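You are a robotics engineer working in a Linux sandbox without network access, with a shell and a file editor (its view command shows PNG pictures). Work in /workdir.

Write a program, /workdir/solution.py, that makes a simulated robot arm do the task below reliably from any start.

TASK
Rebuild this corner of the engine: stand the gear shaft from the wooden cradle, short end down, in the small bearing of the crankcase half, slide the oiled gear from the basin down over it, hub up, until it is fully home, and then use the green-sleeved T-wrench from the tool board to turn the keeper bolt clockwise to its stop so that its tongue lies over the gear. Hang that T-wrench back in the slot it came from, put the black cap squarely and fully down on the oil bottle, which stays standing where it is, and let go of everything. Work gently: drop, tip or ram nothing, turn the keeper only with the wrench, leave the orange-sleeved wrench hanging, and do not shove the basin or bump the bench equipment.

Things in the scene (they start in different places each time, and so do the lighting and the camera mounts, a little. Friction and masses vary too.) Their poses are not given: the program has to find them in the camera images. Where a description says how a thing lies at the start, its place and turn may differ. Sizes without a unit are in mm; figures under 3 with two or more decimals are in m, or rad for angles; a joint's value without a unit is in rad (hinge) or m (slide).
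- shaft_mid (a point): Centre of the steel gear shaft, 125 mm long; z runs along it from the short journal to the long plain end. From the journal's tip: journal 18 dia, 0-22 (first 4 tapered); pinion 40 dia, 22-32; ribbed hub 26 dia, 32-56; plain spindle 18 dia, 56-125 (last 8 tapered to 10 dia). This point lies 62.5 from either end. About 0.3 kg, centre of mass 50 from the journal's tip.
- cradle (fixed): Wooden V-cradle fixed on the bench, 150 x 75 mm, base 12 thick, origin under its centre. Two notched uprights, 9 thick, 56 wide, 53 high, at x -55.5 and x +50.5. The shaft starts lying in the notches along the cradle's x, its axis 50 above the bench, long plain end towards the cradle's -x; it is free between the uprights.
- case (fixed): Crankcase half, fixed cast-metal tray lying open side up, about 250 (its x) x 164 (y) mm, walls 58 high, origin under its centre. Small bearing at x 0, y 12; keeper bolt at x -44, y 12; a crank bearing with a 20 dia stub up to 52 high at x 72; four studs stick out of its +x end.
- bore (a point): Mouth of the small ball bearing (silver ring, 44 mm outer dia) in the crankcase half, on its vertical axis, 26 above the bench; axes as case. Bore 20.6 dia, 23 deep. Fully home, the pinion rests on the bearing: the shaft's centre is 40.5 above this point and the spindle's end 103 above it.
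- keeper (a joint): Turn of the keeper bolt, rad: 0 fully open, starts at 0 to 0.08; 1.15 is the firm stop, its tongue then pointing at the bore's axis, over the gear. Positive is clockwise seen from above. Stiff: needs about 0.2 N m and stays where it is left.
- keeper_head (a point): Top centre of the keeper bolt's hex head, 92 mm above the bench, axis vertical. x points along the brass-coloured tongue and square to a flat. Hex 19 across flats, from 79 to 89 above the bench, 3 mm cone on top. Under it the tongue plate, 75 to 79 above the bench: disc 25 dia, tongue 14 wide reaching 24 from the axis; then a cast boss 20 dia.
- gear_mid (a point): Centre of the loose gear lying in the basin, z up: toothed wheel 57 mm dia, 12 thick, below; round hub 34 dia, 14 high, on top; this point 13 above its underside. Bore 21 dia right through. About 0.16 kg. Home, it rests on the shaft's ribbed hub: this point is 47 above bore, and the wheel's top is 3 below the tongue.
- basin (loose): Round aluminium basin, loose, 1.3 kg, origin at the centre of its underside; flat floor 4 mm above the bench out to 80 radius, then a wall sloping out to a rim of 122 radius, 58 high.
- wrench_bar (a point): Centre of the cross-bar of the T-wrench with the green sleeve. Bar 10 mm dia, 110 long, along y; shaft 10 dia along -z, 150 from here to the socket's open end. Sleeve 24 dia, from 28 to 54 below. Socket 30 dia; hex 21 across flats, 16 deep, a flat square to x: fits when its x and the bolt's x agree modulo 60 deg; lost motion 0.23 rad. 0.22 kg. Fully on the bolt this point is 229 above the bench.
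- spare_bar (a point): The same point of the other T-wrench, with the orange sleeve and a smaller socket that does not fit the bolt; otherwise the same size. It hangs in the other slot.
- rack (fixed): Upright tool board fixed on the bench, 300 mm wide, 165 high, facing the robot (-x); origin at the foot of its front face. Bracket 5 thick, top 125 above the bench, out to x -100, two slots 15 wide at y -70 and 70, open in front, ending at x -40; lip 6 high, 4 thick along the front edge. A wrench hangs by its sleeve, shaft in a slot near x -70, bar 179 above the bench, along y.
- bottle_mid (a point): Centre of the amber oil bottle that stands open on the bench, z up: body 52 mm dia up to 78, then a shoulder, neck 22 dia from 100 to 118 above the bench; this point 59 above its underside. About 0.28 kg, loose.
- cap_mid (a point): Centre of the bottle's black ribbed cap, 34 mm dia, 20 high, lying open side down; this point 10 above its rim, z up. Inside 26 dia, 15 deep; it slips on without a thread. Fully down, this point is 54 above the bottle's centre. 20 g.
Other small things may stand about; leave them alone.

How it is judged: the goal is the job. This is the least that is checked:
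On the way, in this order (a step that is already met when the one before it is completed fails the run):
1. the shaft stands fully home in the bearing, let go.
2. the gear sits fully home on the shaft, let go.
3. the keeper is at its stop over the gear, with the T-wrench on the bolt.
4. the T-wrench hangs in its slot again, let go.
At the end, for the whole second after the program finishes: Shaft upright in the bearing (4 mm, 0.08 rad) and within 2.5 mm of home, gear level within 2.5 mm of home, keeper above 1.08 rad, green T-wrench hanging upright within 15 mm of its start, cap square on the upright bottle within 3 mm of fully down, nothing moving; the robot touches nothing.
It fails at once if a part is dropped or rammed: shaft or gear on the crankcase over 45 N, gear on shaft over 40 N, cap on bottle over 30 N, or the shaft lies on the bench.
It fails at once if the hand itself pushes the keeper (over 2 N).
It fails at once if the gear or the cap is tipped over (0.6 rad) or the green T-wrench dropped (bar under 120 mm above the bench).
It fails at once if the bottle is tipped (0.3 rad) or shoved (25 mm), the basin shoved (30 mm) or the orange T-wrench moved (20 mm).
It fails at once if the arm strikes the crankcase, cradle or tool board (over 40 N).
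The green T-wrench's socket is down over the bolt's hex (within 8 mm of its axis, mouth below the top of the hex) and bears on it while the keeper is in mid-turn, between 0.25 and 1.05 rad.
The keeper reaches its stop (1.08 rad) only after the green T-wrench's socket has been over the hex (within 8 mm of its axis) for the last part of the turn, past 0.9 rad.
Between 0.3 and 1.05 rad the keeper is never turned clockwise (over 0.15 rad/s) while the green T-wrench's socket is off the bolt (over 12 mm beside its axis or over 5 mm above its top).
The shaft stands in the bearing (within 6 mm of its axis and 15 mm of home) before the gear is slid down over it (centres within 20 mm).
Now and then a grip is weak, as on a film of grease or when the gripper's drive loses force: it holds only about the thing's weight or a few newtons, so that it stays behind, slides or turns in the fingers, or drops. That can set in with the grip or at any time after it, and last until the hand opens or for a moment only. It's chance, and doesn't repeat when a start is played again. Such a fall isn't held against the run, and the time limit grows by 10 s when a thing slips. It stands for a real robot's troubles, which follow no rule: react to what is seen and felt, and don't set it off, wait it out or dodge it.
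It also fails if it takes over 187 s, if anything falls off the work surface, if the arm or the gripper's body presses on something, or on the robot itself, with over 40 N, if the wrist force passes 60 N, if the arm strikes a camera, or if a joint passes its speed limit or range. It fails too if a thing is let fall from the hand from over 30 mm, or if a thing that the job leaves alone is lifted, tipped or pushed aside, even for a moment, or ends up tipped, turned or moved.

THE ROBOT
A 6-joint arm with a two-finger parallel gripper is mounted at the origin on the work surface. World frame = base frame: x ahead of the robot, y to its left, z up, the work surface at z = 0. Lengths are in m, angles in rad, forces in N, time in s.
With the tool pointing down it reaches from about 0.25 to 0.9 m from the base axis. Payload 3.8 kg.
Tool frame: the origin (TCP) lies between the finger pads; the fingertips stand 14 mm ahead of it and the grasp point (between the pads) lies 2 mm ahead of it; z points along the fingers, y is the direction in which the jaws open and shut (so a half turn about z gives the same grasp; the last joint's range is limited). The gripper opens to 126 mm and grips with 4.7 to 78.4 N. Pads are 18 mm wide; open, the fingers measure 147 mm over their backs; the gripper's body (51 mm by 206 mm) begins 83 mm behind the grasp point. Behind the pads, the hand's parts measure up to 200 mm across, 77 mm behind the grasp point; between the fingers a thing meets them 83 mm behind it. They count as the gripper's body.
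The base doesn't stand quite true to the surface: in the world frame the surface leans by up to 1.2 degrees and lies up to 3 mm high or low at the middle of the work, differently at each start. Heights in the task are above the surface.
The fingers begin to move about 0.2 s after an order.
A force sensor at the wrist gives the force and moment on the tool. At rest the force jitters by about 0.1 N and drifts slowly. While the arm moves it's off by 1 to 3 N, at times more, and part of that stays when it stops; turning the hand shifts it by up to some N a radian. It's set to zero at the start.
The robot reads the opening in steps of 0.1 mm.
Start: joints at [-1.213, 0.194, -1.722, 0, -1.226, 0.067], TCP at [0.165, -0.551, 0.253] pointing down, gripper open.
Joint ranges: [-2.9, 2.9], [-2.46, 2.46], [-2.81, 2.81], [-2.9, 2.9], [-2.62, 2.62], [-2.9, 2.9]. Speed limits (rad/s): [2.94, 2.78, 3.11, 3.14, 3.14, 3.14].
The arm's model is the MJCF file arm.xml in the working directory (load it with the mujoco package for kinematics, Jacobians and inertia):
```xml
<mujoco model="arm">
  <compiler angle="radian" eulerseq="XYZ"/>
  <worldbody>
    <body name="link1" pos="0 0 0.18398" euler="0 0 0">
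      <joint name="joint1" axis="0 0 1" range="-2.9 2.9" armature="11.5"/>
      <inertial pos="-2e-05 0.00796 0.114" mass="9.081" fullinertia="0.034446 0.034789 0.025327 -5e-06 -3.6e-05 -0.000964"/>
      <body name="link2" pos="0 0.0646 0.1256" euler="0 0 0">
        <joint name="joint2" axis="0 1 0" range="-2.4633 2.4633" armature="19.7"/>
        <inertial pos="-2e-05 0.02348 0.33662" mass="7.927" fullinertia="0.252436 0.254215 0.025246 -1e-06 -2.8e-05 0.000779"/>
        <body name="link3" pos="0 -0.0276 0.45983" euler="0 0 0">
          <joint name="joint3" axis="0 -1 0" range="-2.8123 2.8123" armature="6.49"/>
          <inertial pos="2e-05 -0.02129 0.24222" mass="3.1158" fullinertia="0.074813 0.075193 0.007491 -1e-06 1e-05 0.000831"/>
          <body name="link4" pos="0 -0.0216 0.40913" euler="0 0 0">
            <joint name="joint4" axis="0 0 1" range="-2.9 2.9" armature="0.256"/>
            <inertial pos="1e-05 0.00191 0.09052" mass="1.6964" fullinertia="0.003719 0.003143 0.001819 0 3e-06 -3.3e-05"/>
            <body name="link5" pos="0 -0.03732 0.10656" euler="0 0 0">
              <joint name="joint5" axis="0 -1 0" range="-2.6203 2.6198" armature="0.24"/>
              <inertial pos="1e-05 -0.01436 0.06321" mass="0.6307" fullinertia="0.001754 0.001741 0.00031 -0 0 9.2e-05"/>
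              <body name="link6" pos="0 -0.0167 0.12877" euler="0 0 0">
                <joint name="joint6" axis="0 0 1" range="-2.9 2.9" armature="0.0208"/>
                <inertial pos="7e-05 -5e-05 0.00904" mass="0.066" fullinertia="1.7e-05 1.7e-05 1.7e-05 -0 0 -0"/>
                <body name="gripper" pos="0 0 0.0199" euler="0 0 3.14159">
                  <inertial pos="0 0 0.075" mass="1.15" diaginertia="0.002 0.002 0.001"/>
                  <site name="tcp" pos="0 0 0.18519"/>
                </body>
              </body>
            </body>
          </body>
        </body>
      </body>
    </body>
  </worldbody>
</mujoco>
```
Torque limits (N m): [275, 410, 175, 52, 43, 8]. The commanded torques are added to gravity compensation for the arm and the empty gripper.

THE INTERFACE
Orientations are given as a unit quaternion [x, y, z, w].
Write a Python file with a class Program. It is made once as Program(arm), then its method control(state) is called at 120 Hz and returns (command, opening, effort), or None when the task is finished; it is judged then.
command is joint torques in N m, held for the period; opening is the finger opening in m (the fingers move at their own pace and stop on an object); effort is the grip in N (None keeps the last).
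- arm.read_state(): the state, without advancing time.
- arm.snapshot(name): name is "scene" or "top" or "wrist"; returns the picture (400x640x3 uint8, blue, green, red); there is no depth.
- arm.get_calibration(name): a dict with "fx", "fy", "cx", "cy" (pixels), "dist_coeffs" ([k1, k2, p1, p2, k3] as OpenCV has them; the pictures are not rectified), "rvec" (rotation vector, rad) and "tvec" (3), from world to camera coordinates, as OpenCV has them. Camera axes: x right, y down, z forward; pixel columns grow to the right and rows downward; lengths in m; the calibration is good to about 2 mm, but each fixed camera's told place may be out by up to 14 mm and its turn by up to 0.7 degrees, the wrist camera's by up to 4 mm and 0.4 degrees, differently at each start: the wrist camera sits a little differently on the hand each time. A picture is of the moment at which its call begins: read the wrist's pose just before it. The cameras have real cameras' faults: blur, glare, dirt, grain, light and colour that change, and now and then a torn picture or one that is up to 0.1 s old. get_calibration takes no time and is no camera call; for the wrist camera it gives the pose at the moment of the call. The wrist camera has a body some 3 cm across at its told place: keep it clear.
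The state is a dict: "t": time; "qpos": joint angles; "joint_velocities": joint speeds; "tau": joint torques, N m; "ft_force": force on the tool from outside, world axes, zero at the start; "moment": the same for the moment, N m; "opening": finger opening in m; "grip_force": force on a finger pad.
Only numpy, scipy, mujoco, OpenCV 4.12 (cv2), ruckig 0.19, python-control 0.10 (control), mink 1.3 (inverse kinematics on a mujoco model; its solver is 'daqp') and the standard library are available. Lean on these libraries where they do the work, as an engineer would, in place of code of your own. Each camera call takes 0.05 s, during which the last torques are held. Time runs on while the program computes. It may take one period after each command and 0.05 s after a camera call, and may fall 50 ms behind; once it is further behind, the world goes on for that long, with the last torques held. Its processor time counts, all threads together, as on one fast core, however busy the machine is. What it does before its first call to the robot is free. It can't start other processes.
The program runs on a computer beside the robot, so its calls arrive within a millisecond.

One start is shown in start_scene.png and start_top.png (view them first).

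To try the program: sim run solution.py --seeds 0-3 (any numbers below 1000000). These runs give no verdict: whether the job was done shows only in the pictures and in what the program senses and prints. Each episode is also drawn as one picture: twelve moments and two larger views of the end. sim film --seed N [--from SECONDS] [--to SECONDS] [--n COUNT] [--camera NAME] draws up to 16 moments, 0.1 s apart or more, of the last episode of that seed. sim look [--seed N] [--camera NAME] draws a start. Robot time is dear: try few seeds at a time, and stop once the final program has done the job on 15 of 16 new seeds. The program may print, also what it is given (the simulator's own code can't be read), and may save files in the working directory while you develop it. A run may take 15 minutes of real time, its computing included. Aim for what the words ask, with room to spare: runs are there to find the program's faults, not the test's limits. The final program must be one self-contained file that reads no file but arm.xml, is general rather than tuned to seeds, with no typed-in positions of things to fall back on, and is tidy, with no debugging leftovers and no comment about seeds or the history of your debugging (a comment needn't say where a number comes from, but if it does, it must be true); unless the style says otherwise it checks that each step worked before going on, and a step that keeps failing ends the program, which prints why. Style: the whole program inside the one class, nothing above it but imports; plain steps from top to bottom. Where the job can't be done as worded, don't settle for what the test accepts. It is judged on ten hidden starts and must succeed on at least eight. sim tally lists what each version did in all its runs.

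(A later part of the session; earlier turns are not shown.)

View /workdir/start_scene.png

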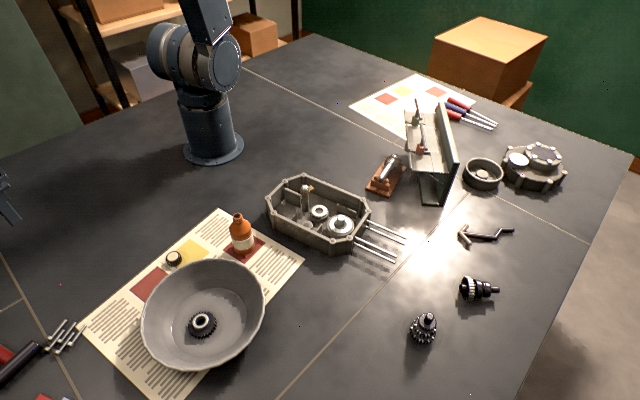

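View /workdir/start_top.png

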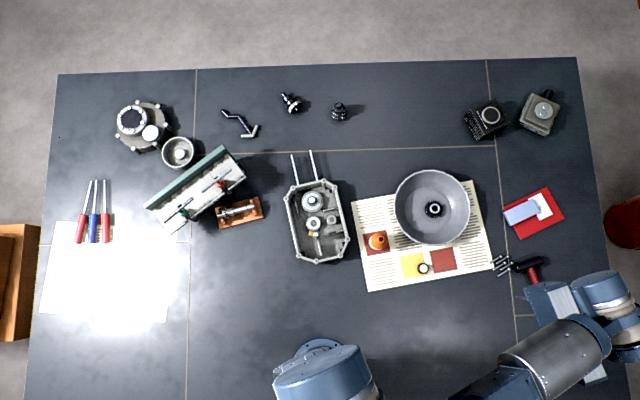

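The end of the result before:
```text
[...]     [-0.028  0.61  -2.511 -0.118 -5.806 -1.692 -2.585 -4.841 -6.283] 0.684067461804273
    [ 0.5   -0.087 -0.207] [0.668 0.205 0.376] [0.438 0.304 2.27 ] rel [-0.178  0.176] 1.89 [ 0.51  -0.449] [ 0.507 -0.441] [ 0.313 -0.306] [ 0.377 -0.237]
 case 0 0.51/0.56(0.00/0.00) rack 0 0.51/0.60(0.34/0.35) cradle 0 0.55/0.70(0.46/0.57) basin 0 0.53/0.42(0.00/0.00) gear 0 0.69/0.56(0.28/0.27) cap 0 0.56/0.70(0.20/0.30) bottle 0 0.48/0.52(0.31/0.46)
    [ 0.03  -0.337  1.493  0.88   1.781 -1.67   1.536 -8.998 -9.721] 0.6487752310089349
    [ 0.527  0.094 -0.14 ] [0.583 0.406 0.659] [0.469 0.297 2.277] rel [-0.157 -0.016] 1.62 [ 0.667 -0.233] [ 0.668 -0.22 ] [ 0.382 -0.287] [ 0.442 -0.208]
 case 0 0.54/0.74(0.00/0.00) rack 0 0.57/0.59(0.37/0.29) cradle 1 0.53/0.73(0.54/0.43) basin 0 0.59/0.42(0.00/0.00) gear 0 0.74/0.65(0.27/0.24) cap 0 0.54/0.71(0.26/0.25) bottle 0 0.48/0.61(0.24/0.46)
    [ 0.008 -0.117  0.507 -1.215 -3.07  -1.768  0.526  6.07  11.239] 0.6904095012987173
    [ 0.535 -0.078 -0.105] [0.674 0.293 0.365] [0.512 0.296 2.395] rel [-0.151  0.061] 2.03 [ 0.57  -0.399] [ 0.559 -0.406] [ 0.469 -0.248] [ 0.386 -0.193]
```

```bash
cd /workdir; cat > solution.py <<'E'
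from collections import deque
from itertools import product
from types import SimpleNamespace

import cv2
import mink
import mujoco
import numpy as np
import ruckig
from numpy.linalg import inv, norm
from scipy import fft


class Program:
    """Rebuilds the engine corner: shaft, gear, keeper bolt, T-wrench, bottle cap.

    job() lists the steps. Whatever takes time is a generator that yields once per control
    period. Poses are 4x4 matrices in the bench frame (the world frame, leant and raised to
    match the work surface). Shapes are written in mm, everything else in m, rad and N.
    """

    DT = 1 / 120
    TRIES = 4
    DOWN = np.diag([1.0, -1.0, -1.0, 1.0])
    UP = np.array([0.0, 0.0, 1.0])
    BANDWIDTH = np.array([40, 40, 42, 50, 50, 55.0])
    DRY_FRICTION = np.array([17, 27, 10.5, 2.7, 2.75, 0.52])
    VISCOUS_FRICTION = np.array([20, 22, 7, 1, 1, 0.33])
    TORQUE_LIMIT = np.array([275, 410, 175, 52, 43, 8.0])
    JOINT_SPEED = np.array([1.1, 1.0, 1.2, 1.6, 1.6, 2.2])
    KEEPER_STOP = 1.15
    # Width between the pads and grip force for each part.
    GRIPS = {"shaft": (0.018, 60), "gear": (0.034, 50), "wrench": (0.010, 60), "cap": (0.034, 20)}

    class Setback(Exception):
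        """A try at a step went wrong; the step may be tried again."""

    class Stop(Exception):
        """The job can't go on."""

    def __init__(self, arm):
        cv2.setNumThreads(1)
        self.arm = arm
        self.build_scene()
        self.build_outlines()
        self.cal = np.zeros(9)  # camera shift (3) and turn (3) on the hand, bench height and lean (2)
        self.things = {}
        self.held = None  # name of the part in the fingers
        self.in_hand = None  # its pose in the tool frame
        self.opening, self.effort = 0.126, 30
        self.wrenches = deque(maxlen=60)
        self.steps = None

    # ------------------------------------------------------------------ the job

    def job(self):
        yield from self.persist("find the things", self.find_things)
        yield from self.persist("calibrate on the crankcase", self.calibrate_on_case)
        yield from self.persist("stand the shaft in the bearing", self.fit_shaft)
        yield from self.persist("slide the gear home", self.fit_gear)
        yield from self.persist("turn the keeper and hang up the wrench", self.turn_keeper)
        yield from self.persist("cap the bottle", self.cap_bottle)
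        yield from self.pause(0.3)
        self.say("finished")

    def persist(self, what, step):
        for _ in range(self.TRIES):
            self.say(what)
            try:
                return (yield from step())
            except self.Setback as setback:
                self.say(f"setback: {setback}")
                why = setback
            yield from self.halt()
        raise self.Stop(f"could not {what}: {why}")

    def find_things(self):
        yield from self.sweep_bench()
        all_round = np.radians(np.arange(0, 360, 3))
        for name, height, yaws, cell in (
            ("case", 0, all_round, 0.003), ("rack", 0, all_round, 0.003),
            ("cradle", 0, all_round[:60], 0.003), ("basin", 0, [0], 0.003),
            ("gear", 0.017, [0], 0.0015), ("bottle", 0.059, [0], 0.0015), ("cap", 0.010, [0], 0.0015),
        ):
            self.things[name] = self.detect(name, self.survey, [self.pose((0, 0, height))], yaws, cell)
            if name in ("case", "basin"):
                self.calibrate({n: self.survey for n in self.things if n in self.outlines}, (6, 4, 3, 2))

    def calibrate_on_case(self):
        """Close pictures from different sides fix the camera's mount and the crankcase together."""
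        case = self.things["case"]
        views = []
        for yaw, lean in ((1.57, 0), (1.2, 0.55), (0, -0.45), (-1.2, 0.55), (-1.57, 0)):
            yaws = self.yaw(case) + yaw + np.array([0, 0.3, -0.3])
            views.append((yield from self.look_at(self.at(case, (0, 0, 50)), 0.28, yaws, lean)))
        groups = {name: self.survey for name in ("rack", "cradle", "basin", "bottle")}
        self.calibrate({**groups, "case": self.survey + views}, (5, 3, 2, 1.5))
        self.require(self.refine("case", views, self.things["case"], (1, 1, 0, 0, 0, 0.01))[1] > 0.3,
                     "the crankcase does not match its close pictures")
        self.keeper = self.read_keeper(views)

    def fit_shaft(self):
        bore = self.things["case"] @ self.pose((0, 0.012, 0.026))
        home = bore @ self.pose((0, 0, 0.0405))
        if not self.held:
            yield from self.locate_shaft()
            yield from self.pick("shaft", self.plan_shaft_grasp(home), 0.035)
        yield from self.carry_to(home, 0.068, np.radians(np.arange(0, 360, 15)))
        yield from self.seat(home, entry=0.022, force=7)
        yield from self.let_go(0.06)
        views = yield from self.look_twice(home[:3, 3], 0.25, 0.6)
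        self.things["shaft"], score = self.refine("shaft", views, home, (1.5, 1.5, 4, 0, 0, 0))
        self.note("shaft home", inv(home) @ self.things["shaft"], score)
        self.require(score > 0.25 and abs(self.things["shaft"][2, 3] - home[2, 3]) < 0.0025,
                     "the shaft is not seen standing home")

    def fit_gear(self):
        home = self.things["case"] @ self.pose((0, 0.012, 0.073))
        home[:2, 3] = (home[:2, 3] + self.things["shaft"][:2, 3]) / 2
        if not self.held:
            yield from self.locate("gear")
            yield from self.pick("gear", self.top_grasp("gear", 0.0155, ("basin",)), 0.05)
        # The fingers go down on either side of the line through the keeper bolt.
        across = self.yaw(self.in_hand) + np.array([0, np.pi])
        yield from self.carry_to(home, 0.085, across)
        yield from self.seat(home, entry=0.069, force=7)
        yield from self.let_go(0.085)
        views = yield from self.look_twice(home[:3, 3], 0.25, 0.5)
        self.things["gear"], score = self.refine("gear", views, home, (2, 2, 4, 0, 0, 0))
        self.note("gear home", inv(home) @ self.things["gear"], score)
        self.require(score > 0.2 and abs(self.things["gear"][2, 3] - home[2, 3]) < 0.0025,
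                     "the gear is not seen lying home")

    def turn_keeper(self):
        if not self.held:
            yield from self.locate_wrench()
            yield from self.unhook_wrench()
        if self.keeper < self.KEEPER_STOP - 0.05:
            yield from self.drive_keeper()
        yield from self.hang_wrench()
        views = yield from self.look_twice(self.at(self.things["case"], (-35, 12, 79)), 0.26, 0.25)
        self.keeper = self.read_keeper(views)
        self.require(self.keeper > self.KEEPER_STOP - 0.07, f"the keeper stands at {self.keeper:.2f} rad")

    def cap_bottle(self):
        if not self.held:
            bottle = self.things["bottle"]
            views = yield from self.look_twice(self.at(bottle, (0, 0, 59)), 0.22, 0.2)
            self.things["bottle"], score = self.refine("bottle", views, bottle, (5, 5, 0.7, 0, 0, 0))
            self.note("bottle", inv(bottle) @ self.things["bottle"], score)
            self.require(score > 0.25, "the bottle's neck is not seen")
            yield from self.locate("cap")
            yield from self.pick("cap", self.top_grasp("cap", 0.008, ()), 0.03)
        home = self.things["bottle"] @ self.pose((0, 0, 0.054))
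        yield from self.carry_to(home, 0.032, np.radians(np.arange(0, 360, 20)))
        yield from self.seat(home, entry=0.015, force=4)
        yield from self.let_go(0.05)
        views = yield from self.look_twice(home[:3, 3], 0.24, 0.5)
        self.things["cap"], score = self.refine("cap", views, home, (3, 3, 5, 0, 0, 0))
        self.note("cap home", inv(home) @ self.things["cap"], score)
        self.require(score > 0.2 and abs(self.things["cap"][2, 3] - home[2, 3]) < 0.003,
                     "the cap is not seen sitting down on the bottle")

    # ------------------------------------------------------------------ finding and taking the parts

    def sweep_bench(self):
        """Overlapping pictures from high up that cover the space in front of the robot."""
        self.survey = []
        for x, y in ((0.42, -0.32), (0.60, -0.22), (0.42, 0), (0.42, 0.32), (0.60, 0.25)):
            yield from self.travel(self.choose([self.pose((x, y, 0.42)) @ self.DOWN])[1])
            self.survey.append((yield from self.look()))

    def locate(self, name):
        rough = self.things[name]
        views = yield from self.look_twice(rough[:3, 3], 0.26, 0.0)
        self.things[name], score = self.refine(name, views, rough, (5, 5, 0.7, 0, 0, 0))
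        self.note(name, inv(rough) @ self.things[name], score)
        self.require(score > 0.3, f"the {name} is not where it was")

    def locate_shaft(self):
        views = yield from self.look_twice(self.at(self.things["cradle"], (0, 0, 50)), 0.27, 0.0)
        cradle, _ = self.refine("cradle", views, self.things["cradle"], (3, 3, 0, 0, 0, 0.03))
        ways = [cradle, cradle @ self.turn(2, np.pi)]
        fits = [self.refine("shaft", views, way @ self.pose((0, 0, 0.05), (0, -np.pi / 2, 0)),
                            (0.5, 0.5, 4, 0.01, 0.004, 0)) for way in ways]
        best = int(fits[1][1] > fits[0][1])
        self.things["cradle"], (self.things["shaft"], score) = ways[best], fits[best]
        self.note("shaft", inv(ways[best]) @ self.things["shaft"], (fits[0][1], fits[1][1]))
        self.require(score > 0.3, "the shaft is not in its cradle")

    def plan_shaft_grasp(self, home):
        """The hand leans towards the long end, so that it can stand the shaft up from above,
        and rolls about the shaft as far as it must to keep clear of the tool board."""
        shaft = self.things["shaft"]
        axis = shaft[:3, 2]
        side = np.cross(self.UP, axis) / norm(np.cross(self.UP, axis))
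        level = np.eye(4)
        level[:3] = np.c_[-axis, side, np.cross(-axis, side), self.at(shaft, (0, 0, 18))]
        grasps, costs = [], []
        for lean, roll in product((0.7, 0.55, 0.4, 0.25), (0, 0.25, -0.25, 0.45, -0.45, 0.65, -0.65)):
            grasps.append(level @ self.turn(0, roll) @ self.turn(1, lean) @ self.pose((0, 0, 0.001)))
            costs.append(4 * (0.7 - lean) + abs(roll))
        return self.choose(grasps, costs, opening=0.036, touch=("shaft", "cradle"), approach=0.05)[0]

    def top_grasp(self, name, height, touch):
        """A grasp from straight above with the TCP `height` over the part's centre."""
        spot = self.things[name][:3, 3] + height * self.UP
        grasps = [self.pose(spot, (0, 0, yaw)) @ self.DOWN for yaw in np.radians(np.arange(0, 360, 15))]
        return self.choose(grasps, opening=self.GRIPS[name][0] + 0.018, touch=(name, *touch), approach=0.05)[0]

    def pick(self, name, grasp, lift):
        """Close on the part, raise it a little, check that it came along, raise it the rest."""
        width, effort = self.GRIPS[name]
        self.opening = width + 0.018
        yield from self.travel(self.choose([grasp @ self.pose((0, 0, -0.05))], touch=(name,))[1])
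        yield from self.move(grasp, 0.08, max_force=10)
        self.opening, self.effort = 0.0, effort
        start = self.state["t"]
        while self.state["grip_force"] < 0.7 * effort and self.state["t"] < start + 1.0:
            yield
        yield from self.pause(0.15)
        self.in_hand = inv(self.hand()) @ self.things[name]
        self.in_hand[1, 3] = 0
        self.grip_width = self.state["opening"]
        self.note("grip", self.in_hand, (self.grip_width, self.state["grip_force"]))
        try:
            self.require(abs(self.grip_width - width) < 0.004, f"the fingers missed the {name}")
            self.held = name
            yield from self.move(self.pose((0, 0, 0.012)) @ grasp, 0.04)
            yield from self.check_hold()
        except self.Setback:
            self.held = None
            yield from self.halt()
            self.opening = width + 0.018
            yield from self.pause(0.5)
            yield from self.move(self.aim() @ self.pose((0, 0, -0.05)), 0.08)
            raise
        yield from self.move(self.pose((0, 0, lift)) @ grasp, 0.1)

    def check_hold(self):
        """See with the wrist camera whether the part still sits in the fingers as it did."""
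        view = yield from self.look()
        expected = self.hand() @ self.in_hand
        seen, score = self.refine(self.held, [view], expected, (4, 0.5, 4, 0, 0.1, 0), frame=self.hand())
        shift = inv(self.hand()) @ seen @ inv(self.in_hand)
        self.note("hold", shift, score)
        self.require(score > 0.2, f"the {self.held} is not seen in the fingers")

    # ------------------------------------------------------------------ putting the parts in place

    def carry_to(self, home, height, yaws, then=0.0):
        """Bring the held part to `height` above its home, turned by the handiest of `yaws`."""
        hands = [home @ self.turn(2, yaw) @ inv(self.in_hand) for yaw in yaws]
        hand, _ = self.choose(hands, opening=self.grip_width + 0.016, carrying=False, then=then)
        yield from self.travel(self.choose([self.pose((0, 0, height)) @ hand])[1])
        yield from self.check_hold()

    def seat(self, home, entry, force):
        """Lower the held part to its home. `entry` is its height over home where it can first snag."""
        around = 0.002 * np.exp(2j * np.pi * np.array([0, 3, 1, 4, 2, 5]) / 6)
        for offset in (0j, *around):
            start = self.aim()
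            start[:3, 3] += home[:3, 3] + (offset.real, offset.imag, entry + 0.004) - (start @ self.in_hand)[:3, 3]
            yield from self.move(start, 0.08, max_force=8)
            yield from self.press(entry + 0.004, force, snag=0.016)
            above = (self.hand() @ self.in_hand)[2, 3] - home[2, 3]
            self.note("seat", inv(home) @ self.hand() @ self.in_hand, offset)
            if above < 0.003:
                return
            yield from self.move(start, 0.04)
        raise self.Setback(f"the {self.held} sticks {1000 * above:.0f} mm above its seat")

    def let_go(self, back):
        name, self.held = self.held, None
        self.things[name] = self.hand() @ self.in_hand
        yield from self.move(self.pose((0, 0, 0.0003)) @ self.aim(), 0.01)
        self.opening = self.grip_width + 0.016
        yield from self.pause(0.5)
        self.require(self.state["opening"] > self.grip_width + 0.008, "the fingers do not open")
        yield from self.move(self.aim() @ self.pose((0, 0, -back)), 0.12, max_force=10)

    # ------------------------------------------------------------------ the T-wrench

    def locate_wrench(self):
        rack = self.things["rack"]
        slots = [rack @ self.pose((-0.07, y, 0.179)) for y in (-0.07, 0.07)]
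        green = [self.colour(self.ring(10, -40), self.survey, slot) @ (0, 1, -1) for slot in slots]
        slot = slots[int(np.argmax(green))]
        self.require(max(green) - min(green) > 0.04, "can't tell the green sleeve from the orange one")
        views = []
        for yaw, lean in ((0, 0.45), (0, -0.3), (1.57, 0)):
            yaws = self.yaw(rack) + yaw + np.array([0, np.pi if yaw else 0.2])
            views.append((yield from self.look_at(self.at(slot, (0, 0, -15)), 0.26, yaws, lean)))
        self.things["rack"], _ = self.refine("rack", views + self.survey, rack, (3, 3, 0, 0, 0, 0.02))
        starts = [slot @ self.pose((x, 0, 0), (0, 0, yaw)) for x, yaw in product((-0.008, 0, 0.008), (-0.12, 0, 0.12))]
        fits = [self.refine("wrench", views, start, (6, 3, 1, 0, 0, 0.1)) for start in starts]
        self.things["wrench"], score = max(fits, key=lambda fit: fit[1])
        self.note("wrench", inv(self.things["rack"]) @ self.things["wrench"], (score, green))
        self.require(score > 0.3, "the green T-wrench is not seen in its slot")
        self.hook = self.things["wrench"]

    def slot_way(self):
        """The wrench's poses on its way off the board: over the lip, out of the slot, clear of the bracket."""
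        rack = self.things["rack"]
        x, y, _ = (inv(rack) @ self.hook)[:3, 3]
        way = []
        for spot in ((x, np.copysign(0.07, y), 0.217), (-0.128, np.copysign(0.07, y), 0.217),
                     (-0.132, np.copysign(0.07, y), 0.295)):
            way.append(self.hook.copy())
            way[-1][:3, 3] = rack[:3] @ (*spot, 1)
        return way

    def unhook_wrench(self):
        grasps = [self.hook @ self.pose((0, 0, -0.006), (0, 0, yaw)) @ self.DOWN for yaw in (np.pi / 2, -np.pi / 2)]
        grasp, _ = self.choose(grasps, opening=0.028, touch=("wrench", "rack"), approach=0.05)
        yield from self.pick("wrench", grasp, 0.02)
        for spot in self.slot_way():
            yield from self.move(spot @ inv(self.in_hand), 0.1, max_force=10)

    def drive_keeper(self):
        """Set the socket on the bolt, turn clockwise until the stop is felt, and draw it off."""
        home = self.things["case"] @ self.pose((-0.044, 0.012, 0.229), (0, 0, self.KEEPER_STOP - self.keeper))
        yield from self.carry_to(home, 0.062, np.arange(6) * np.pi / 3, then=-1.5)
        yield from self.seat(home, entry=0.013, force=7)
        yield from self.move(self.pose((0, 0, 0.001)) @ self.aim(), 0.01)
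        needed = self.KEEPER_STOP - self.keeper + 0.115
        turned = yield from self.twist(needed, 0.55)
        self.note("turned", np.eye(4), (turned, needed))
        yield from self.move(self.aim() @ self.turn(2, -0.12), 0.02)
        yield from self.move(self.pose((0, 0, 0.064)) @ self.aim(), 0.06, max_force=12)
        self.keeper = min(self.KEEPER_STOP, self.KEEPER_STOP + turned - needed + 0.1)
        self.require(turned > needed - 0.1, f"the keeper stalled after {turned:.2f} rad")

    def hang_wrench(self):
        over_slot, outside, clear = self.slot_way()
        yield from self.travel(self.choose([clear @ inv(self.in_hand)])[1])
        yield from self.check_hold()
        for spot in (outside, over_slot, self.pose((0, 0, 0.005)) @ self.hook):
            yield from self.move(spot @ inv(self.in_hand), 0.08, max_force=8)
        yield from self.press(0.005, 4)
        above = (self.hand() @ self.in_hand)[2, 3] - self.hook[2, 3]
        self.note("hung", inv(self.hook) @ self.hand() @ self.in_hand, 0)
        self.require(above < 0.004, "the wrench does not come down on the bracket")
        yield from self.let_go(0.05)
        view = yield from self.look()
        self.things["wrench"], score = self.refine("wrench", [view], self.hook, (4, 4, 1, 0, 0, 0.1))
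        self.note("wrench home", inv(self.hook) @ self.things["wrench"], score)
        self.require(score > 0.2, "the wrench is not seen hanging in its slot")

    def read_keeper(self, views):
        """The keeper's turn, from the edges of its tongue."""
        bolt = self.things["case"] @ self.pose((-0.044, 0.012, 0))
        fits = [self.refine("tongue", views, bolt @ self.turn(2, yaw), (0.5, 0.5, 0, 0, 0, 0.15), (3, 2, 1.5))
                for yaw in np.linspace(0, self.KEEPER_STOP, 8)]
        tongue, score = max(fits, key=lambda fit: fit[1])
        self.note("keeper", inv(bolt) @ tongue, (score, self.KEEPER_STOP - self.yaw(inv(bolt) @ tongue)))
        self.require(score > 0.25, "the keeper's tongue is not seen")
        return self.KEEPER_STOP - self.yaw(inv(bolt) @ tongue)

    # ------------------------------------------------------------------ motion

    def control(self, state):
        self.state = state
        self.wrenches.append(np.r_[state["ft_force"], state["moment"]])
        if self.steps is None:
            self.q = self.last_q = state["qpos"].copy()
            self.last_speed, self.integral = np.zeros(6), np.zeros(6)
            self.set_up_camera()
            self.steps = self.job()
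        try:
            resting = next(self.steps)
        except StopIteration:
            return None
        except self.Stop as stop:
            self.say(f"giving up: {stop}")
            return None
        return (np.zeros(6) if resting else self.torque(self.arm.read_state())), self.opening, self.effort

    def torque(self, state):
        """Computed-torque tracking of self.q, with the joints' friction fed forward."""
        speed = (self.q - self.last_q) / self.DT
        accel = np.clip((speed - self.last_speed) / self.DT, -12, 12)
        error = self.last_q - state["qpos"]
        lag = (speed + self.last_speed) / 2 - state["joint_velocities"]
        self.last_q, self.last_speed = self.q, speed
        self.integral = np.clip(self.integral + 6 * self.DT * error * (abs(error) > 5e-5), -5e-4, 5e-4)
        w = self.BANDWIDTH
        self.data.qpos[:], self.data.qvel[:] = state["qpos"], speed
        self.data.qacc[:] = accel + w * w * (error + self.integral) + 1.6 * w * lag
        mujoco.mj_inverse(self.model, self.data)
        friction = 0.9 * self.DRY_FRICTION * np.clip((speed + 12 * error) / 0.004, -1, 1)
        tau = self.data.qfrc_inverse + friction + self.VISCOUS_FRICTION * speed
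        return np.clip(tau, -self.TORQUE_LIMIT, self.TORQUE_LIMIT)

    def pause(self, seconds):
        """Hold still, then leave the arm to its joints' friction so that it is safe to compute."""
        for _ in range(round(seconds / self.DT) + 2):
            yield
        yield True

    def halt(self):
        """Brake from whatever speed the arm has."""
        speed = self.last_speed
        for share in np.linspace(1, 0, 2 + int(abs(speed).max() / 4 / self.DT)):
            self.q = self.q + share * speed * self.DT
            yield
        yield from self.pause(0.1)

    def ramp(self, seconds):
        """Jerk-limited progress from 0 to 1, per control period, at a top rate of 1 / seconds."""
        rate = 1 / max(seconds, 0.02)
        order, path = ruckig.InputParameter(1), ruckig.Trajectory(1)
        order.current_position, order.target_position = [0], [1]
        order.max_velocity, order.max_acceleration, order.max_jerk = [rate], [3 * rate], [20 * rate]
        ruckig.Ruckig(1).calculate(order, path)
        return [path.at_time(min(t, path.duration))[0][0] for t in np.arange(self.DT, path.duration + self.DT, self.DT)]

    def felt(self, periods=3):
        """Mean force and moment on the tool over the last few periods."""
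        return np.mean(list(self.wrenches)[-periods:], axis=0)

    def watch(self, tare, max_force):
        if self.held and self.state["opening"] < self.grip_width - 0.005:
            name, self.held = self.held, None
            raise self.Stop(f"the {name} has slipped out of the fingers")
        self.require(norm((self.felt() - tare)[:3]) < max_force, "the hand has run into something")

    def move(self, goal, speed, max_force=20):
        """Straight line of the hand to `goal`."""
        start, tare = self.aim(), self.felt(8)
        shift, turn = goal[:3, 3] - start[:3, 3], self.rotation(inv(start) @ goal)
        for u in self.ramp(max(norm(shift) / speed, norm(turn) / 0.7)):
            self.q = self.solve_ik(self.pose(u * shift) @ start @ self.pose(turn=u * turn), self.q, 1)
            yield
            self.watch(tare, max_force)
        yield from self.pause(0)

    def travel(self, goal):
        """Joint move to `goal`, by way of the lowest height at which the path is clear."""
        tare = self.felt(8)
        for q in self.plan_path(goal):
            start = self.q
            for u in self.ramp(np.max(abs(q - start) / self.JOINT_SPEED) * (1.5 if self.held else 1)):
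                self.q = start + u * (q - start)
                yield
                self.watch(tare, 20)
        yield from self.pause(0)

    def give_way(self, force):
        """Sideways speed that eases a sideways force."""
        size = norm(force[:2])
        return np.r_[force[:2] / max(size, 1e-6) * min(0.0012 * max(size - 1.2, 0), 0.008), 0]

    def press(self, depth, force, snag=0.0):
        """Go down, giving way sideways, until `force` holds the hand up or it is well past `depth`."""
        yield from self.pause(0.12)
        hand, tare = self.aim(), self.felt(12)
        top, speed, firm = hand[2, 3], 0.0, 0
        for _ in range(round(9 / self.DT)):
            gone, felt = top - hand[2, 3], self.felt() - tare
            fastest = 0.035 if snag < gone < depth - 0.007 else 0.010
            speed = min(fastest * np.clip(1 - felt[2] / force, -0.5, 1), speed + 0.15 * self.DT)
            hand[:3, 3] += (self.give_way(felt) - speed * self.UP) * self.DT
            self.q = self.solve_ik(hand, self.q, 1)
            yield
            self.watch(tare, 25)
            firm = firm + 1 if felt[2] > 0.7 * force else 0
            if firm > 20 or gone > depth + 0.004:
                break
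        yield from self.pause(0)

    def twist(self, needed, torque):
        """Turn the hand clockwise, giving way sideways, until `torque` resists; returns the angle."""
        yield from self.pause(0.12)
        hand, tare = self.aim(), self.felt(12)
        turned, speed, firm = 0.0, 0.0, 0
        for _ in range(round(9 / self.DT)):
            felt = self.felt() - tare
            fastest = 0.55 if turned < needed - 0.15 else 0.2
            speed = min(fastest * np.clip(3 * (1 - felt[5] / torque), -0.5, 1), speed + 2 * self.DT)
            turned += speed * self.DT
            hand = self.pose(self.give_way(felt) * self.DT) @ hand @ self.turn(2, speed * self.DT)
            self.q = self.solve_ik(hand, self.q, 1)
            yield
            self.watch(tare, 25)
            firm = firm + 1 if felt[5] > 0.85 * torque else 0
            if firm > 15 or turned > needed + 0.3:
                break
        yield from self.pause(0)
        return turned

    # ------------------------------------------------------------------ kinematics and clearance

    def build_scene(self):
        """The arm's model, and a copy of it with rough solids for the hand and the things."""
        self.model = mujoco.MjModel.from_xml_path("arm.xml")
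        self.model.opt.gravity[:] = 0
        self.model.opt.disableflags |= mujoco.mjtDisableBit.mjDSBL_CONSTRAINT
        self.data = mujoco.MjData(self.model)
        self.ik = mink.Configuration(self.model)
        self.ik_task = mink.FrameTask("tcp", "site", 1.0, 0.3)

        def box(x0, x1, y0, y1, z0, z1):
            return "BOX", ((x1 - x0) / 2, (y1 - y0) / 2, (z1 - z0) / 2), ((x0 + x1) / 2, (y0 + y1) / 2, (z0 + z1) / 2)

        def post(radius, z0, z1, x=0, y=0):
            return "CYLINDER", (radius, (z1 - z0) / 2, 0), (x, y, (z0 + z1) / 2)

        solids = {
            "link4": [post(65, -300, 100), ("SPHERE", (95, 0, 0), (0, -37, 107))],
            "hand": [box(-26, 26, -103, 103, -185, -75), post(45, -300, -185), ("SPHERE", (24, 0, 0), (68, 20, -165))],
            "left": [box(-10, 10, 0, 11, -30, 14), box(-13, 13, 0, 24, -75, -25)],
            "right": [box(-10, 10, -11, 0, -30, 14), box(-13, 13, -24, 0, -75, -25)],
            "bench": [box(-200, 1200, -1000, 1000, -100, 0)],
            "case": [box(-132, 132, -89, 89, 0, 60), post(14, 0, 92, -44, 12), box(125, 250, -40, 40, 0, 50)],
            "rack": [box(0, 16, -150, 150, 0, 165), box(-100, 0, -145, 145, 118, 131), box(-88, -52, -128, 128, 25, 186)],
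            "cradle": [box(-75, 75, -38, 38, 0, 12), box(-60, -51, -28, 28, 0, 53), box(46, 55, -28, 28, 0, 53)],
            "basin": [post(124, 0, 59)],
            "bottle": [post(27, -59, 33), post(15, 33, 59)],
            "shaft": [post(9, -62.5, 62.5), post(20, -40.5, -30.5)],
            "gear": [post(28.5, -13, -1), post(17, -1, 13)],
            "wrench": [box(-5, 5, -55, 55, -5, 5), post(15, -150, -28)],
            "cap": [post(17, -10, 10)],
        }
        spec = mujoco.MjSpec.from_file("arm.xml")
        for name, shapes in solids.items():
            body = spec.body(name) or spec.worldbody.add_body(name=name, mocap=True)
            for kind, size, centre in shapes:
                body.add_geom(type=getattr(mujoco.mjtGeom, "mjGEOM_" + kind),
                              size=np.array(size) / 1000, pos=np.array(centre) / 1000)
        self.scene = spec.compile()
        self.scene_data = mujoco.MjData(self.scene)
        self.solids = {name: np.flatnonzero(self.scene.geom_bodyid == self.scene.body(name).id) for name in solids}

    def tool(self, q):
        """The tool's pose in the world frame."""
        self.data.qpos[:] = q
        mujoco.mj_kinematics(self.model, self.data)
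        pose = np.eye(4)
        pose[:3] = np.c_[self.data.site_xmat[0].reshape(3, 3), self.data.site_xpos[0]]
        return pose

    def hand(self, q=None):
        return inv(self.bench(self.cal)) @ self.tool(self.state["qpos"] if q is None else q)

    def aim(self):
        """The pose at which the hand is being held."""
        return self.hand(self.q)

    def solve_ik(self, hand, q, rounds):
        self.ik.update(q)
        self.ik_task.set_target(mink.SE3.from_matrix(self.bench(self.cal) @ hand))
        for _ in range(rounds):
            step = mink.solve_ik(self.ik, [self.ik_task], 1.0, "daqp", 1e-8, limits=[])
            self.ik.integrate_inplace(step, min(1.0, 0.6 / max(abs(step).max(), 1e-9)))
            if abs(step).max() < 1e-3:
                break
        return self.ik.q.copy()

    def posture(self, hand):
        """Elbow-up joint angles for a hand pose, away from limits and the wrist singularity, or None."""
        wrist = self.at(hand, (0, 0, -334))
        q = np.array([np.arctan2(wrist[1], wrist[0]), 0.2, -1.8, 0, -1.15, 0])
        q[5] = self.yaw(inv(self.hand(q)) @ hand)
        q = self.solve_ik(hand, q, 14)
        q[5] = (q[5] + np.pi) % (2 * np.pi) - np.pi
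        reached = norm(self.hand(q) - hand) < 1e-3
        return q if reached and q[4] < -0.35 and np.all(abs(q) < self.model.jnt_range[:, 1] - 0.15) else None

    def clearance(self, q, opening, touch=(), carrying=True):
        """Least distance, up to 30 mm, from arm, fingers and load to the things.
        Fingers and load may come near the things named in `touch`."""
        hand = self.hand(q)
        around = {"bench": np.eye(4), **{name: pose for name, pose in self.things.items() if name != self.held}}
        moving = {"left": hand @ self.pose((0, opening / 2, 0)), "right": hand @ self.pose((0, -opening / 2, 0))}
        if self.held and carrying:
            moving[self.held] = hand @ self.in_hand
        data, bench = self.scene_data, self.bench(self.cal)
        for name, pose in {**around, **moving, "hand": hand}.items():
            slot, pose = self.scene.body(name).mocapid[0], bench @ pose
            data.mocap_pos[slot] = pose[:3, 3]
            mujoco.mju_mat2Quat(data.mocap_quat[slot], pose[:3, :3].ravel())
        data.qpos[:] = q
        mujoco.mj_kinematics(self.scene, data)
        least = 0.03
        for ours, theirs in ((["link4", "hand"], around), (moving, [name for name in around if name not in touch])):
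            a, b = (np.concatenate([self.solids[name] for name in names]) for names in (ours, theirs))
            apart = norm(data.geom_xpos[a, None] - data.geom_xpos[b], axis=2) - self.scene.geom_rbound[a, None]
            for i, j in np.argwhere(apart - self.scene.geom_rbound[b] < least):
                least = min(least, mujoco.mj_geomDistance(self.scene, data, a[i], b[j], 0.03, None))
        return least

    def unexplored(self, hand):
        """Share of the hand body's low edges that the survey did not show to be in free space."""
        edges = [(x, y, -70) for x in (-35, 35) for y in range(-115, 116, 23)] + [(85, 20, -165), (70, 20, -140)]
        points = np.array([self.at(hand, p) for p in edges]) - 0.01 * self.UP
        doubtful = points[:, 2] < 0.12
        for view in self.survey if doubtful.any() else ():
            u, v = np.clip(self.project(inv(self.camera(view)), points), 0, (639, 399)).astype(int).T
            doubtful &= view.plain[v, u] == 0
        return doubtful.mean()

    def choose(self, hands, costs=None, opening=None, touch=(), approach=0.0, carrying=True, then=0.0):
        """The handiest of some hand poses and its joint angles. The way in over `approach` must be
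        clear as well, and the last joint must have room to turn the hand by `then` about the vertical."""
        opening = max(self.opening, self.state["opening"]) if opening is None else opening
        best = None
        for hand, cost in zip(hands, np.zeros(len(hands)) if costs is None else costs):
            q = self.posture(hand) if best is None or cost < best[0] else None
            if q is None or abs(q[5] - then) > 2.8:
                continue
            cost += 0.5 * np.max(abs(q - self.q) / self.JOINT_SPEED)
            if best is not None and cost > best[0]:
                continue
            way = [q] + [self.solve_ik(hand @ self.pose((0, 0, -u * approach)), q, 4) for u in (0.5, 1) if approach]
            room = min(self.clearance(point, opening, touch, carrying) for point in way)
            cost += 200 * max(0.016 - room, 0) + 10 * (0.03 - room) + 25 * self.unexplored(hand)
            if room > 0.002 and (best is None or cost < best[0]):
                best = cost, hand, q
        self.require(best is not None, "there is no clear pose for the hand")
        return best[1:]

    def plan_path(self, goal):
        opening = max(self.opening, self.state["opening"])
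        ends = [self.q, goal]
        wanted = [min(0.02, self.clearance(q, opening)) - 0.002 for q in ends]
        lowest = min(self.hand(q)[2, 3] for q in ends)
        for height in lowest + np.array([0, 0.04, 0.08, 0.12, 0.17, 0.23, 0.3, 0.38]):
            rises = [max(height - self.hand(q)[2, 3], 0) for q in ends]
            up, over = (self.solve_ik(self.pose((0, 0, rise)) @ self.hand(q), q, 8) for q, rise in zip(ends, rises))
            legs = ((up, over, max(min(wanted), 0.008)), (self.q, up, wanted[0]), (over, goal, wanted[1]))
            if all(self.clearance(q, opening) >= room for a, b, room in legs
                   for q in np.linspace(a, b, 2 + int(abs(b - a).max() / 0.05))[1:-1]):
                return [up] * int(rises[0] > 0.002) + [over] * int(rises[1] > 0.002) + [goal]
        raise self.Setback("there is no clear path for the arm")

    # ------------------------------------------------------------------ pictures

    def set_up_camera(self):
        told = self.arm.get_calibration("wrist")
        self.lens = np.array([[told["fx"], 0, told["cx"]], [0, told["fy"], told["cy"]], [0, 0, 1]])
        self.rectify = cv2.initUndistortRectifyMap(self.lens, told["dist_coeffs"], None, self.lens, (640, 400), cv2.CV_32FC1)
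        self.mount = inv(self.pose(told["tvec"], told["rvec"]) @ self.tool(self.state["qpos"]))

    def look(self):
        """A wrist picture at rest: the median of three, which gets rid of a torn or stale one."""
        yield from self.pause(0.08)
        state = self.arm.read_state()
        a, b, c = (self.arm.snapshot("wrist") for _ in range(3))
        return self.make_view(np.maximum(np.minimum(a, b), np.minimum(np.maximum(a, b), c)), state)

    def make_view(self, picture, state):
        """`free` marks the pixels that the hand does not hide, `plain` those far from any edge."""
        image = cv2.remap(np.sqrt(picture.astype(np.float32) / 255 + 0.01), *self.rectify, cv2.INTER_LINEAR)
        image = cv2.GaussianBlur(image, (0, 0), 0.7)
        free = np.zeros((400, 640), np.uint8)
        free[5:302, 7:-7] = 1
        eye = inv(self.mount @ self.pose(self.cal[:3], self.cal[3:6]))
        finger = (((-12, 12), (-1.5, 13), (-25, 17)), ((-14, 14), (-1.5, 22), (-85, -15)), ((-20, 20), (0, 50), (-85, -65)))
        for side, block in product((-1, 1), finger):
            corners = (np.array(list(product(*block))) / 1000 + (0, state["opening"] / 2, 0)) * (1, side, 1)
            cv2.fillConvexPoly(free, cv2.convexHull(self.project(eye, corners).astype(np.int32)), 0)
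        edges = cv2.Canny(cv2.convertScaleAbs(cv2.blur(image, (3, 3)), alpha=250), 40, 70)
        plain = free & (cv2.dilate(edges, np.ones((17, 17))) == 0)
        return SimpleNamespace(image=image, free=free, plain=plain, tool=self.tool(state["qpos"]))

    def look_at(self, point, distance, yaws, lean):
        """A picture of `point` from `distance`, with the hand leant by `lean` and turned by one of `yaws`."""
        if self.opening < 0.12:
            self.opening = 0.126 if self.clearance(self.q, 0.126) > 0.01 else self.opening
        hands, costs = [], []
        for yaw, extra in product(yaws, (0, 0.05, 0.11)):
            hand = self.pose(point, (0, 0, yaw)) @ self.DOWN @ self.turn(1, lean)
            hands.append(hand @ self.pose(-self.at(self.mount, np.array([0, -100, 1000]) * (distance + extra))))
            costs.append(20 * extra)
        yield from self.travel(self.choose(hands, costs, opening=0.126)[1])
        self.opening = 0.126
        return (yield from self.look())

    def look_twice(self, point, distance, lean):
        """Two pictures with the hand turned about a quarter turn between them."""
        first = yield from self.look_at(point, distance, self.yaw(self.aim()) + np.linspace(-np.pi, np.pi, 8, False), lean)
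        yaws = self.yaw(self.aim()) + np.array([1.3, -1.3, 2, -2])
        return [first, (yield from self.look_at(point, distance, yaws, lean))]

    def bench(self, cal):
        """The bench frame in the world frame."""
        return self.pose((0.5, 0, cal[6]), (cal[7], cal[8], 0)) @ self.pose((-0.5, 0, 0))

    def camera(self, view):
        return inv(self.bench(self.cal)) @ view.tool @ self.mount @ self.pose(self.cal[:3], self.cal[3:6])

    def project(self, to_camera, points):
        p = points @ to_camera[:3, :3].T + to_camera[:3, 3]
        return p[:, :2] / np.maximum(p[:, 2:], 0.01) * self.lens.diagonal()[:2] + self.lens[:2, 2]

    def colour(self, outline, views, pose):
        """Typical shares of blue, green and red along an outline, against each picture's own grey."""
        samples = [np.full((1, 3), 1.0)]
        for view in views:
            u, v = self.visible(outline, view, inv(self.camera(view)) @ pose)[1].round().astype(int).T
            samples.append(view.image[v, u] / np.median(view.image[:300:12, ::12], axis=(0, 1)))
        samples = np.vstack(samples)
        return np.mean(samples / samples.sum(1, keepdims=True), axis=0)

    # ------------------------------------------------------------------ outlines of the things
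    # One row per edge point: place (3), tangent (3), the way it must face to be seen (3), radius if
    # it is the silhouette of a rod, and +1 or -1 if the inside is known to be brighter or darker.

    @staticmethod
    def ring(radius, z, bright=0, centre=(0, 0), facing=0):
        angle = np.linspace(0, 2 * np.pi, int(np.clip(2 * radius, 10, 60)), endpoint=False) + 0.1
        c, s, o = np.cos(angle), np.sin(angle), 0 * angle
        place = np.c_[centre[0] + radius * c, centre[1] + radius * s, o + z] / 1000
        return np.c_[place, -s, c, o, facing * c, facing * s, o, o, o + bright]

    @staticmethod
    def line(a, b, step=6, radius=0):
        a, b = np.array(a, float), np.array(b, float)
        count = max(int(norm(b - a) / step), 2)
        u = (np.arange(count)[:, None] + 0.5) / count
        return np.c_[(a + u * (b - a)) / 1000, 0 * u + (b - a) / norm(b - a), np.zeros((count, 3)), 0 * u + radius / 1000, 0 * u]

    def build_outlines(self):
        ring, line = self.ring, self.line

        def path(z, *corners, step=6):
            return [line((*a, z), (*b, z), step) for a, b in zip(corners, corners[1:])]

        def rod(a, b, radius, step=3):
            return [line(a, b, step, radius), line(a, b, step, -radius)]

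        case = [ring(22, 26, 0, (0, 12)), ring(10.3, 26, 0, (0, 12)), ring(10, 52, 0, (72, 0))]
        rim = np.array([(125, -52), (125, 52), (95, 82), (-95, 82), (-125, 32), (-125, -47), (-80, -82), (95, -82)])
        for a, b in zip(rim, np.roll(rim, -1, axis=0)):
            along = (b - a) / norm(b - a)
            for out in (4 * along[::-1] * (1, -1), 4 * along[::-1] * (-1, 1)):
                case += path(58, a + 11 * along + out, b - 11 * along + out)
            case += [ring(3.8, 59, -1, a * 0.987), ring(8.2, 59, 0, a * 0.987)]
        rack = path(165, (0, -150), (16, -150), (16, 150), (0, 150), (0, -150)) + path(131, (-100, -62), (-100, 62))
        for s in (-1, 1):
            rack += path(125, (-10, s * 145), (-96, s * 145)) + path(131, (-100, s * 78), (-100, s * 145))
            rack += path(125, (-96, s * 62.5), (-40, s * 62.5), (-40, s * 77.5), (-96, s * 77.5))
        shaft = [ring(20, -40.5, facing=1), ring(20, -30.5, facing=1), ring(13, -6.5, facing=1),
                 ring(9, 36, facing=1), ring(5, 62.5), ring(7, -62.5)]
        for z0, z1, radius in ((-58.5, -41.5, 9), (-39.5, -31.5, 19.5), (-28.5, -7.5, 13), (-4.5, 54.5, 9)):
            shaft += rod((0, 0, z0), (0, 0, z1), radius)
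        ends = [line((-4, y, 0), (4, y, 0), 1.5) for y in (-55, 55)]
        self.outlines = {name: np.vstack(parts) for name, parts in {
            "case": case,
            "rack": rack,
            "shaft": shaft,
            "cradle": path(12, (-75, -37.5), (75, -37.5), (75, 37.5), (-75, 37.5), (-75, -37.5)),
            "basin": [ring(122, 58), ring(80, 4)],
            "gear": [ring(10.5, 13, -1), ring(16, 13, 1), ring(28, -1, -1)],
            "cap": [ring(13, 10, 1), ring(17, 10, -1)],
            "bottle": [ring(8, 59, -1), ring(11, 59), ring(26, 19), *rod((0, 0, -55), (0, 0, 15), 26, 8)],
            "wrench": [*rod((0, -53, 0), (0, 53, 0), 5, 4), *ends, ring(12, -28)],
            "tongue": path(79, (12, -7), (24, -7), (24, 7), (12, 7), step=1.5),
        }.items()}

    # ------------------------------------------------------------------ fitting outlines to pictures

    def visible(self, outline, view, to_camera):
        """The outline's points that a view shows: their places, pixels, edge normals and contrast signs."""
        place, tangent, radius = outline[:, :3], outline[:, 3:6], outline[:, 9:10]
        to_eye = inv(to_camera)[:3, 3] - place
        across = to_eye - tangent * np.sum(to_eye * tangent, axis=1, keepdims=True)
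        far = norm(across, axis=1, keepdims=True) + 1e-9
        sine = np.clip(radius / far, -1, 1)
        place = place + radius / far * (sine * across + np.sqrt(1 - sine**2) * np.cross(tangent, across))
        pixel = self.project(to_camera, place)
        along = self.project(to_camera, place + 1e-4 * tangent) - pixel
        normal = along[:, ::-1] * (1, -1) / (norm(along, axis=1, keepdims=True) + 1e-12)
        u, v = np.clip(pixel, 0, (639, 399)).astype(int).T
        shown = (view.free[v, u] > 0) & (np.sum(outline[:, 6:9] * to_eye, axis=1) >= 0) & (abs(sine[:, 0]) < 0.4)
        return place[shown], pixel[shown], normal[shown], outline[shown, 10]

    def match(self, outline, view, to_camera, reach):
        """For each point shown, the strongest edge within about `reach` pixels along its normal."""
        place, pixel, normal, bright = self.visible(outline, view, to_camera)
        if len(place) < 4:
            return None
        steps = np.arange(-reach - 1.5, reach + 1.6, 0.5)
        grid = pixel[:, None] + steps[:, None] * normal[:, None]
        along = normal[:, None, ::-1] * (1, -1)
        strip = sum(cv2.remap(view.image, (grid + k * along).astype(np.float32), None, cv2.INTER_LINEAR) for k in (-1.2, 0, 1.2))
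        slope, steps = (strip[:, 2:] - strip[:, :-2]) / 3, steps[1:-1]
        edge = np.where(bright[:, None] == 0, np.sqrt(np.mean(slope**2, axis=2)), np.maximum(bright[:, None] * slope.mean(2), 0))
        peak = (edge[:, 1:-1] >= edge[:, :-2]) & (edge[:, 1:-1] > edge[:, 2:])
        best = np.argmax(peak * np.sqrt(edge[:, 1:-1]) * np.exp(-0.5 * (steps[1:-1] / reach) ** 2), axis=1)
        row = np.arange(len(place))
        a, b, c = (edge[row, best + k] for k in range(3))
        offset = steps[best + 1] + peak[row, best] * 0.25 * (a - c) / np.minimum(a - 2 * b + c, -1e-9)
        weight = peak[row, best] * b**2 / (b**2 + 0.012**2)
        return SimpleNamespace(place=place, normal=normal, edge=np.sum(pixel * normal, axis=1) + offset, weight=weight)

    def fit(self, terms, to_cameras, x, spread, reaches):
        """Robust Gauss-Newton fit of parameters x, with prior `spread`, that moves the outlines in
        `terms` (outline, view) onto the edges. Also returns the share of points that lie on an edge."""
        prior = np.asarray(spread, float) ** -2
        for reach in reaches:
            found = [self.match(*term, pose, reach) for term, pose in zip(terms, to_cameras(x))]
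            if not any(found):
                return x, 0.0

            def misses(x):
                return np.concatenate([np.sum(self.project(pose, f.place) * f.normal, axis=1) - f.edge
                                       for f, pose in zip(found, to_cameras(x)) if f])

            miss = misses(x)
            slopes = np.array([(misses(x + nudge) - miss) / 1e-5 for nudge in 1e-5 * np.eye(len(x))]).T
            weight, step = np.concatenate([f.weight for f in found if f]), 0 * x
            for _ in range(5):
                w = weight / 4 / (1 + ((miss + slopes @ step) / (0.3 * reach)) ** 2)
                step = -np.linalg.solve(slopes.T @ (w[:, None] * slopes) + np.diag(prior), slopes.T @ (w * miss) + prior * x)
            x = x + step
        on_edge = weight * np.exp(-((miss + slopes @ step) ** 2) / 1.5)
        return x, on_edge.sum() / max(len(miss), len(terms[0][0]) / 3)

    def refine(self, name, views, start, spread, reaches=(6, 4, 3, 2, 2), frame=None):
        """A thing's pose and score. `spread` says how far (mm, rad) it may be from `start` along and
        about the axes of `frame`, by default its own; 0 holds that freedom fixed."""
        frame = start if frame is None else frame
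        spread = np.array(spread) * (0.001, 0.001, 0.001, 1, 1, 1)
        basis, local = np.eye(6)[spread > 0], inv(frame) @ start
        eyes = np.array([inv(self.camera(view)) for view in views])

        def moved(x):
            return frame @ self.pose(*(x @ basis).reshape(2, 3)) @ local

        x, score = self.fit([(self.outlines[name], view) for view in views], lambda x: eyes @ moved(x),
                            np.zeros(len(basis)), spread[spread > 0], reaches)
        return moved(x), score

    def calibrate(self, groups, reaches):
        """Fit the camera's mount, the bench plane and the things (name: views) all together."""
        tools = {name: inv(np.array([view.tool for view in views])) for name, views in groups.items()}

        def moved(x):
            return {name: self.things[name] @ self.pose((dx, dy, 0), (0, 0, turn))
                    for name, (dx, dy, turn) in zip(groups, x[9:].reshape(-1, 3))}

        def to_cameras(x):
            eye, bench = inv(self.mount @ self.pose(x[:3], x[3:6])), self.bench(x)
            return np.concatenate([eye @ tools[name] @ bench @ pose for name, pose in moved(x).items()])

        terms = [(self.outlines[name], view) for name, views in groups.items() for view in views]
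        spread = [0.003] * 3 + [0.005] * 3 + [0.003, 0.015, 0.015] + [0.02, 0.02, 0.2] * len(groups)
        x, score = self.fit(terms, to_cameras, np.r_[self.cal, np.zeros(3 * len(groups))], spread, reaches)
        self.things.update(moved(x))
        self.cal = x[:9]
        self.note("cal", np.eye(4), (self.cal * 1000, score))

    def search(self, name, views, rest, yaws, cell):
        """Likely poses and scores for a thing that rests as `rest`, anywhere on the bench: its level
        edges are correlated, height by height, with the edge directions in the pictures."""
        corner = np.array([0.15, -0.63])
        shape = (fft.next_fast_len(int(1.26 / cell)), fft.next_fast_len(int(0.75 / cell)))
        outline = self.outlines[name]
        tangent = outline[:, 3:6] @ rest[:3, :3].T
        place = outline[:, :3] @ rest[:3, :3].T + rest[:3, 3] + outline[:, 9:10] * np.cross(tangent, self.UP)
        level = abs(tangent[:, 2]) < 0.3
        place, tangent, bright = place[level], tangent[level], outline[level, 10]
        spot, normal = place[:, :2] @ (1, 1j), tangent[:, :2] @ (1j, -1) * np.where(bright == 0, 1, bright)
        storey, layers = np.round(place[:, 2] / 0.008), []
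        for on in (storey == value for value in np.unique(storey)):
            either = signed = seen = 0
            for view in views:
                eye = self.lens @ inv(self.camera(view))[:3]
                plane = np.c_[eye[:, :2] * cell, eye @ (*corner, place[on, 2].mean(), 1)]
                image, free = (cv2.warpPerspective(a, plane, shape[::-1], flags=cv2.INTER_LINEAR | cv2.WARP_INVERSE_MAP)
                               for a in (view.image, view.free))
                free = cv2.erode(free, None)
                slopes = [(cv2.Sobel(c, -1, 1, 0) + 1j * cv2.Sobel(c, -1, 0, 1)) / 8 for c in cv2.split(image)]
                power = sum(abs(slope) ** 2 for slope in slopes) + 3 * 0.012**2
                either = either + free * sum(slope * slope for slope in slopes) / power
                signed = signed + free * sum(slopes) / np.sqrt(3 * power)
                seen = seen + free.astype(np.float32)
            for order, field, points in ((2, either, on & (bright == 0)), (1, signed, on & (bright != 0))):
                if points.any():
                    field = field / np.maximum(seen, 1.5)
                    field = cv2.GaussianBlur(field.real, (0, 0), 0.8) + 1j * cv2.GaussianBlur(field.imag, (0, 0), 0.8)
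                    layers.append((fft.fft2(field), order, points))
        best, best_yaw = np.full(shape, -1.0), np.zeros(shape)
        for yaw in yaws:
            total = 0
            for spectrum, order, points in layers:
                stamp, p = np.zeros(shape, np.complex64), np.round(spot[points] * np.exp(1j * yaw) / cell)
                np.add.at(stamp, (p.imag.astype(int), p.real.astype(int)), (normal[points] * np.exp(1j * yaw)) ** order)
                total = total + spectrum * fft.fft2(stamp).conj()
            score = fft.ifft2(total).real / len(spot)
            best_yaw[score > best] = yaw
            best = np.maximum(best, score)
        found = []
        for _ in range(6):
            row, column = map(int, np.unravel_index(best.argmax(), shape))
            pose = self.pose((*(corner + cell * np.array([column, row])), 0), (0, 0, best_yaw[row, column]))
            found.append((pose @ rest, best[row, column]))
            cv2.circle(best, (column, row), int(0.02 / cell), -1, -1)
        return found

    def detect(self, name, views, rests, yaws, cell):
        """The best of the likely poses after fitting; the cradle and the bottle must be warm in colour."""
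        warm = {"cradle": self.line((-70, -30, 12), (70, -30, 12)), "bottle": self.ring(19, 30)}
        fits = []
        for rest in rests:
            for start, likeness in self.search(name, views, rest, yaws, cell):
                pose, score = self.refine(name, views, start, (20, 20, 0, 0, 0, 0.2), frame=self.pose(start[:3, 3]))
                if name in warm:
                    score *= np.clip(self.colour(warm[name], views, pose) @ (-1, 0, 1) / 0.06, 0, 1)
                fits.append((likeness + score, pose))
        score, pose = max(fits, key=lambda fit: fit[0])
        self.note("detect " + name, pose, sorted(fit[0] for fit in fits)[-3:])
        self.require(score > 0.6, f"the {name} is not found")
        return pose

    # ------------------------------------------------------------------ small helpers

    @staticmethod
    def pose(shift=(0, 0, 0), turn=(0, 0, 0)):
        pose = np.eye(4)
        pose[:3, :3], pose[:3, 3] = cv2.Rodrigues(np.array(turn, float))[0], np.ravel(shift)
        return pose

    def turn(self, axis, angle):
        return self.pose(turn=angle * np.eye(3)[axis])

    @staticmethod
    def rotation(pose):
        return mink.SO3.from_matrix(pose[:3, :3]).log()

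    @staticmethod
    def yaw(pose):
        return np.arctan2(pose[1, 0], pose[0, 0])

    @staticmethod
    def at(pose, mm):
        """Where a point given in mm in a pose's own frame lies."""
        return pose[:3, :3] @ np.array(mm) / 1000 + pose[:3, 3]

    def require(self, condition, otherwise):
        if not condition:
            raise self.Setback(otherwise)

    def say(self, text):
        print(f"{self.state['t']:6.1f} s  {text}")

    def note(self, what, pose, extra):
        pass
E
cat > dev/tail.py <<'E'


import pickle as _pk, time as _tm, traceback as _tb
np.set_printoptions(precision=2, suppress=True, linewidth=200, legacy='1.25')
_Base = Program
class Program(_Base):
    def __init__(s, arm):
        super().__init__(arm); s._log=[]; s._pics=[]; s._ev=[]; s._fits=[]
    def note(s, what, pose, extra):
        def f(e): return '(%s)'%' '.join(map(f,e)) if isinstance(e,(tuple,list)) else ('%.3f'%e if isinstance(e,float) else str(e))
        s.say('    %s %s %s %s'%(what, (pose[:3,3]*1e3).round(1), s.rotation(pose).round(3).tolist(), f(extra)))
    def say(s, text): s._ev.append((s.state['t'],text)); super().say(text)
    def make_view(s, picture, state):
        v=super().make_view(picture,state); v.idx=len(s._pics)
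        s._pics.append(dict(pic=picture,state=state,things=dict(s.things),held=s.held,in_hand=s.in_hand,cal=s.cal.copy())); return v
    def refine(s,name,views,start,*a,**k):
        r=super().refine(name,views,start,*a,**k); s._fits.append((s.state['t'],name,[v.idx for v in views],start,r[0],r[1],s.cal.copy())); return r
    def control(s, st):
        try: r=super().control(st)
        except Exception: print(_tb.format_exc()); r=None
        s._log.append(np.r_[st['t'],s.q,st['qpos'],st['ft_force'],st['moment'],st['opening'],st['grip_force'],s.opening,['','shaft','gear','wrench','cap'].index(s.held or '')])
        if r is None or (st['t']>180 and not hasattr(s,'_sv')):
            s._sv=1
            c=s.things.get('case',np.eye(4)); fn='/workdir/data/r_%d.pkl'%(_tm.time_ns()//10**6%10**9); print('saved',fn)
            _pk.dump(dict(log=np.array(s._log),pics=s._pics,ev=s._ev,fits=s._fits,cal=s.cal,things=s.things,lens=s.lens,mount=s.mount,rect=s.arm.get_calibration('wrist')),open(fn,'wb'))
        return r
E
cat > dev/run.sh <<'E'
cd /workdir; cat solution.py dev/tail.py > dev/dev.py; sim run dev/dev.py --seeds $1 | tee dev/last_$1.txt
E
time bash dev/run.sh 1
```

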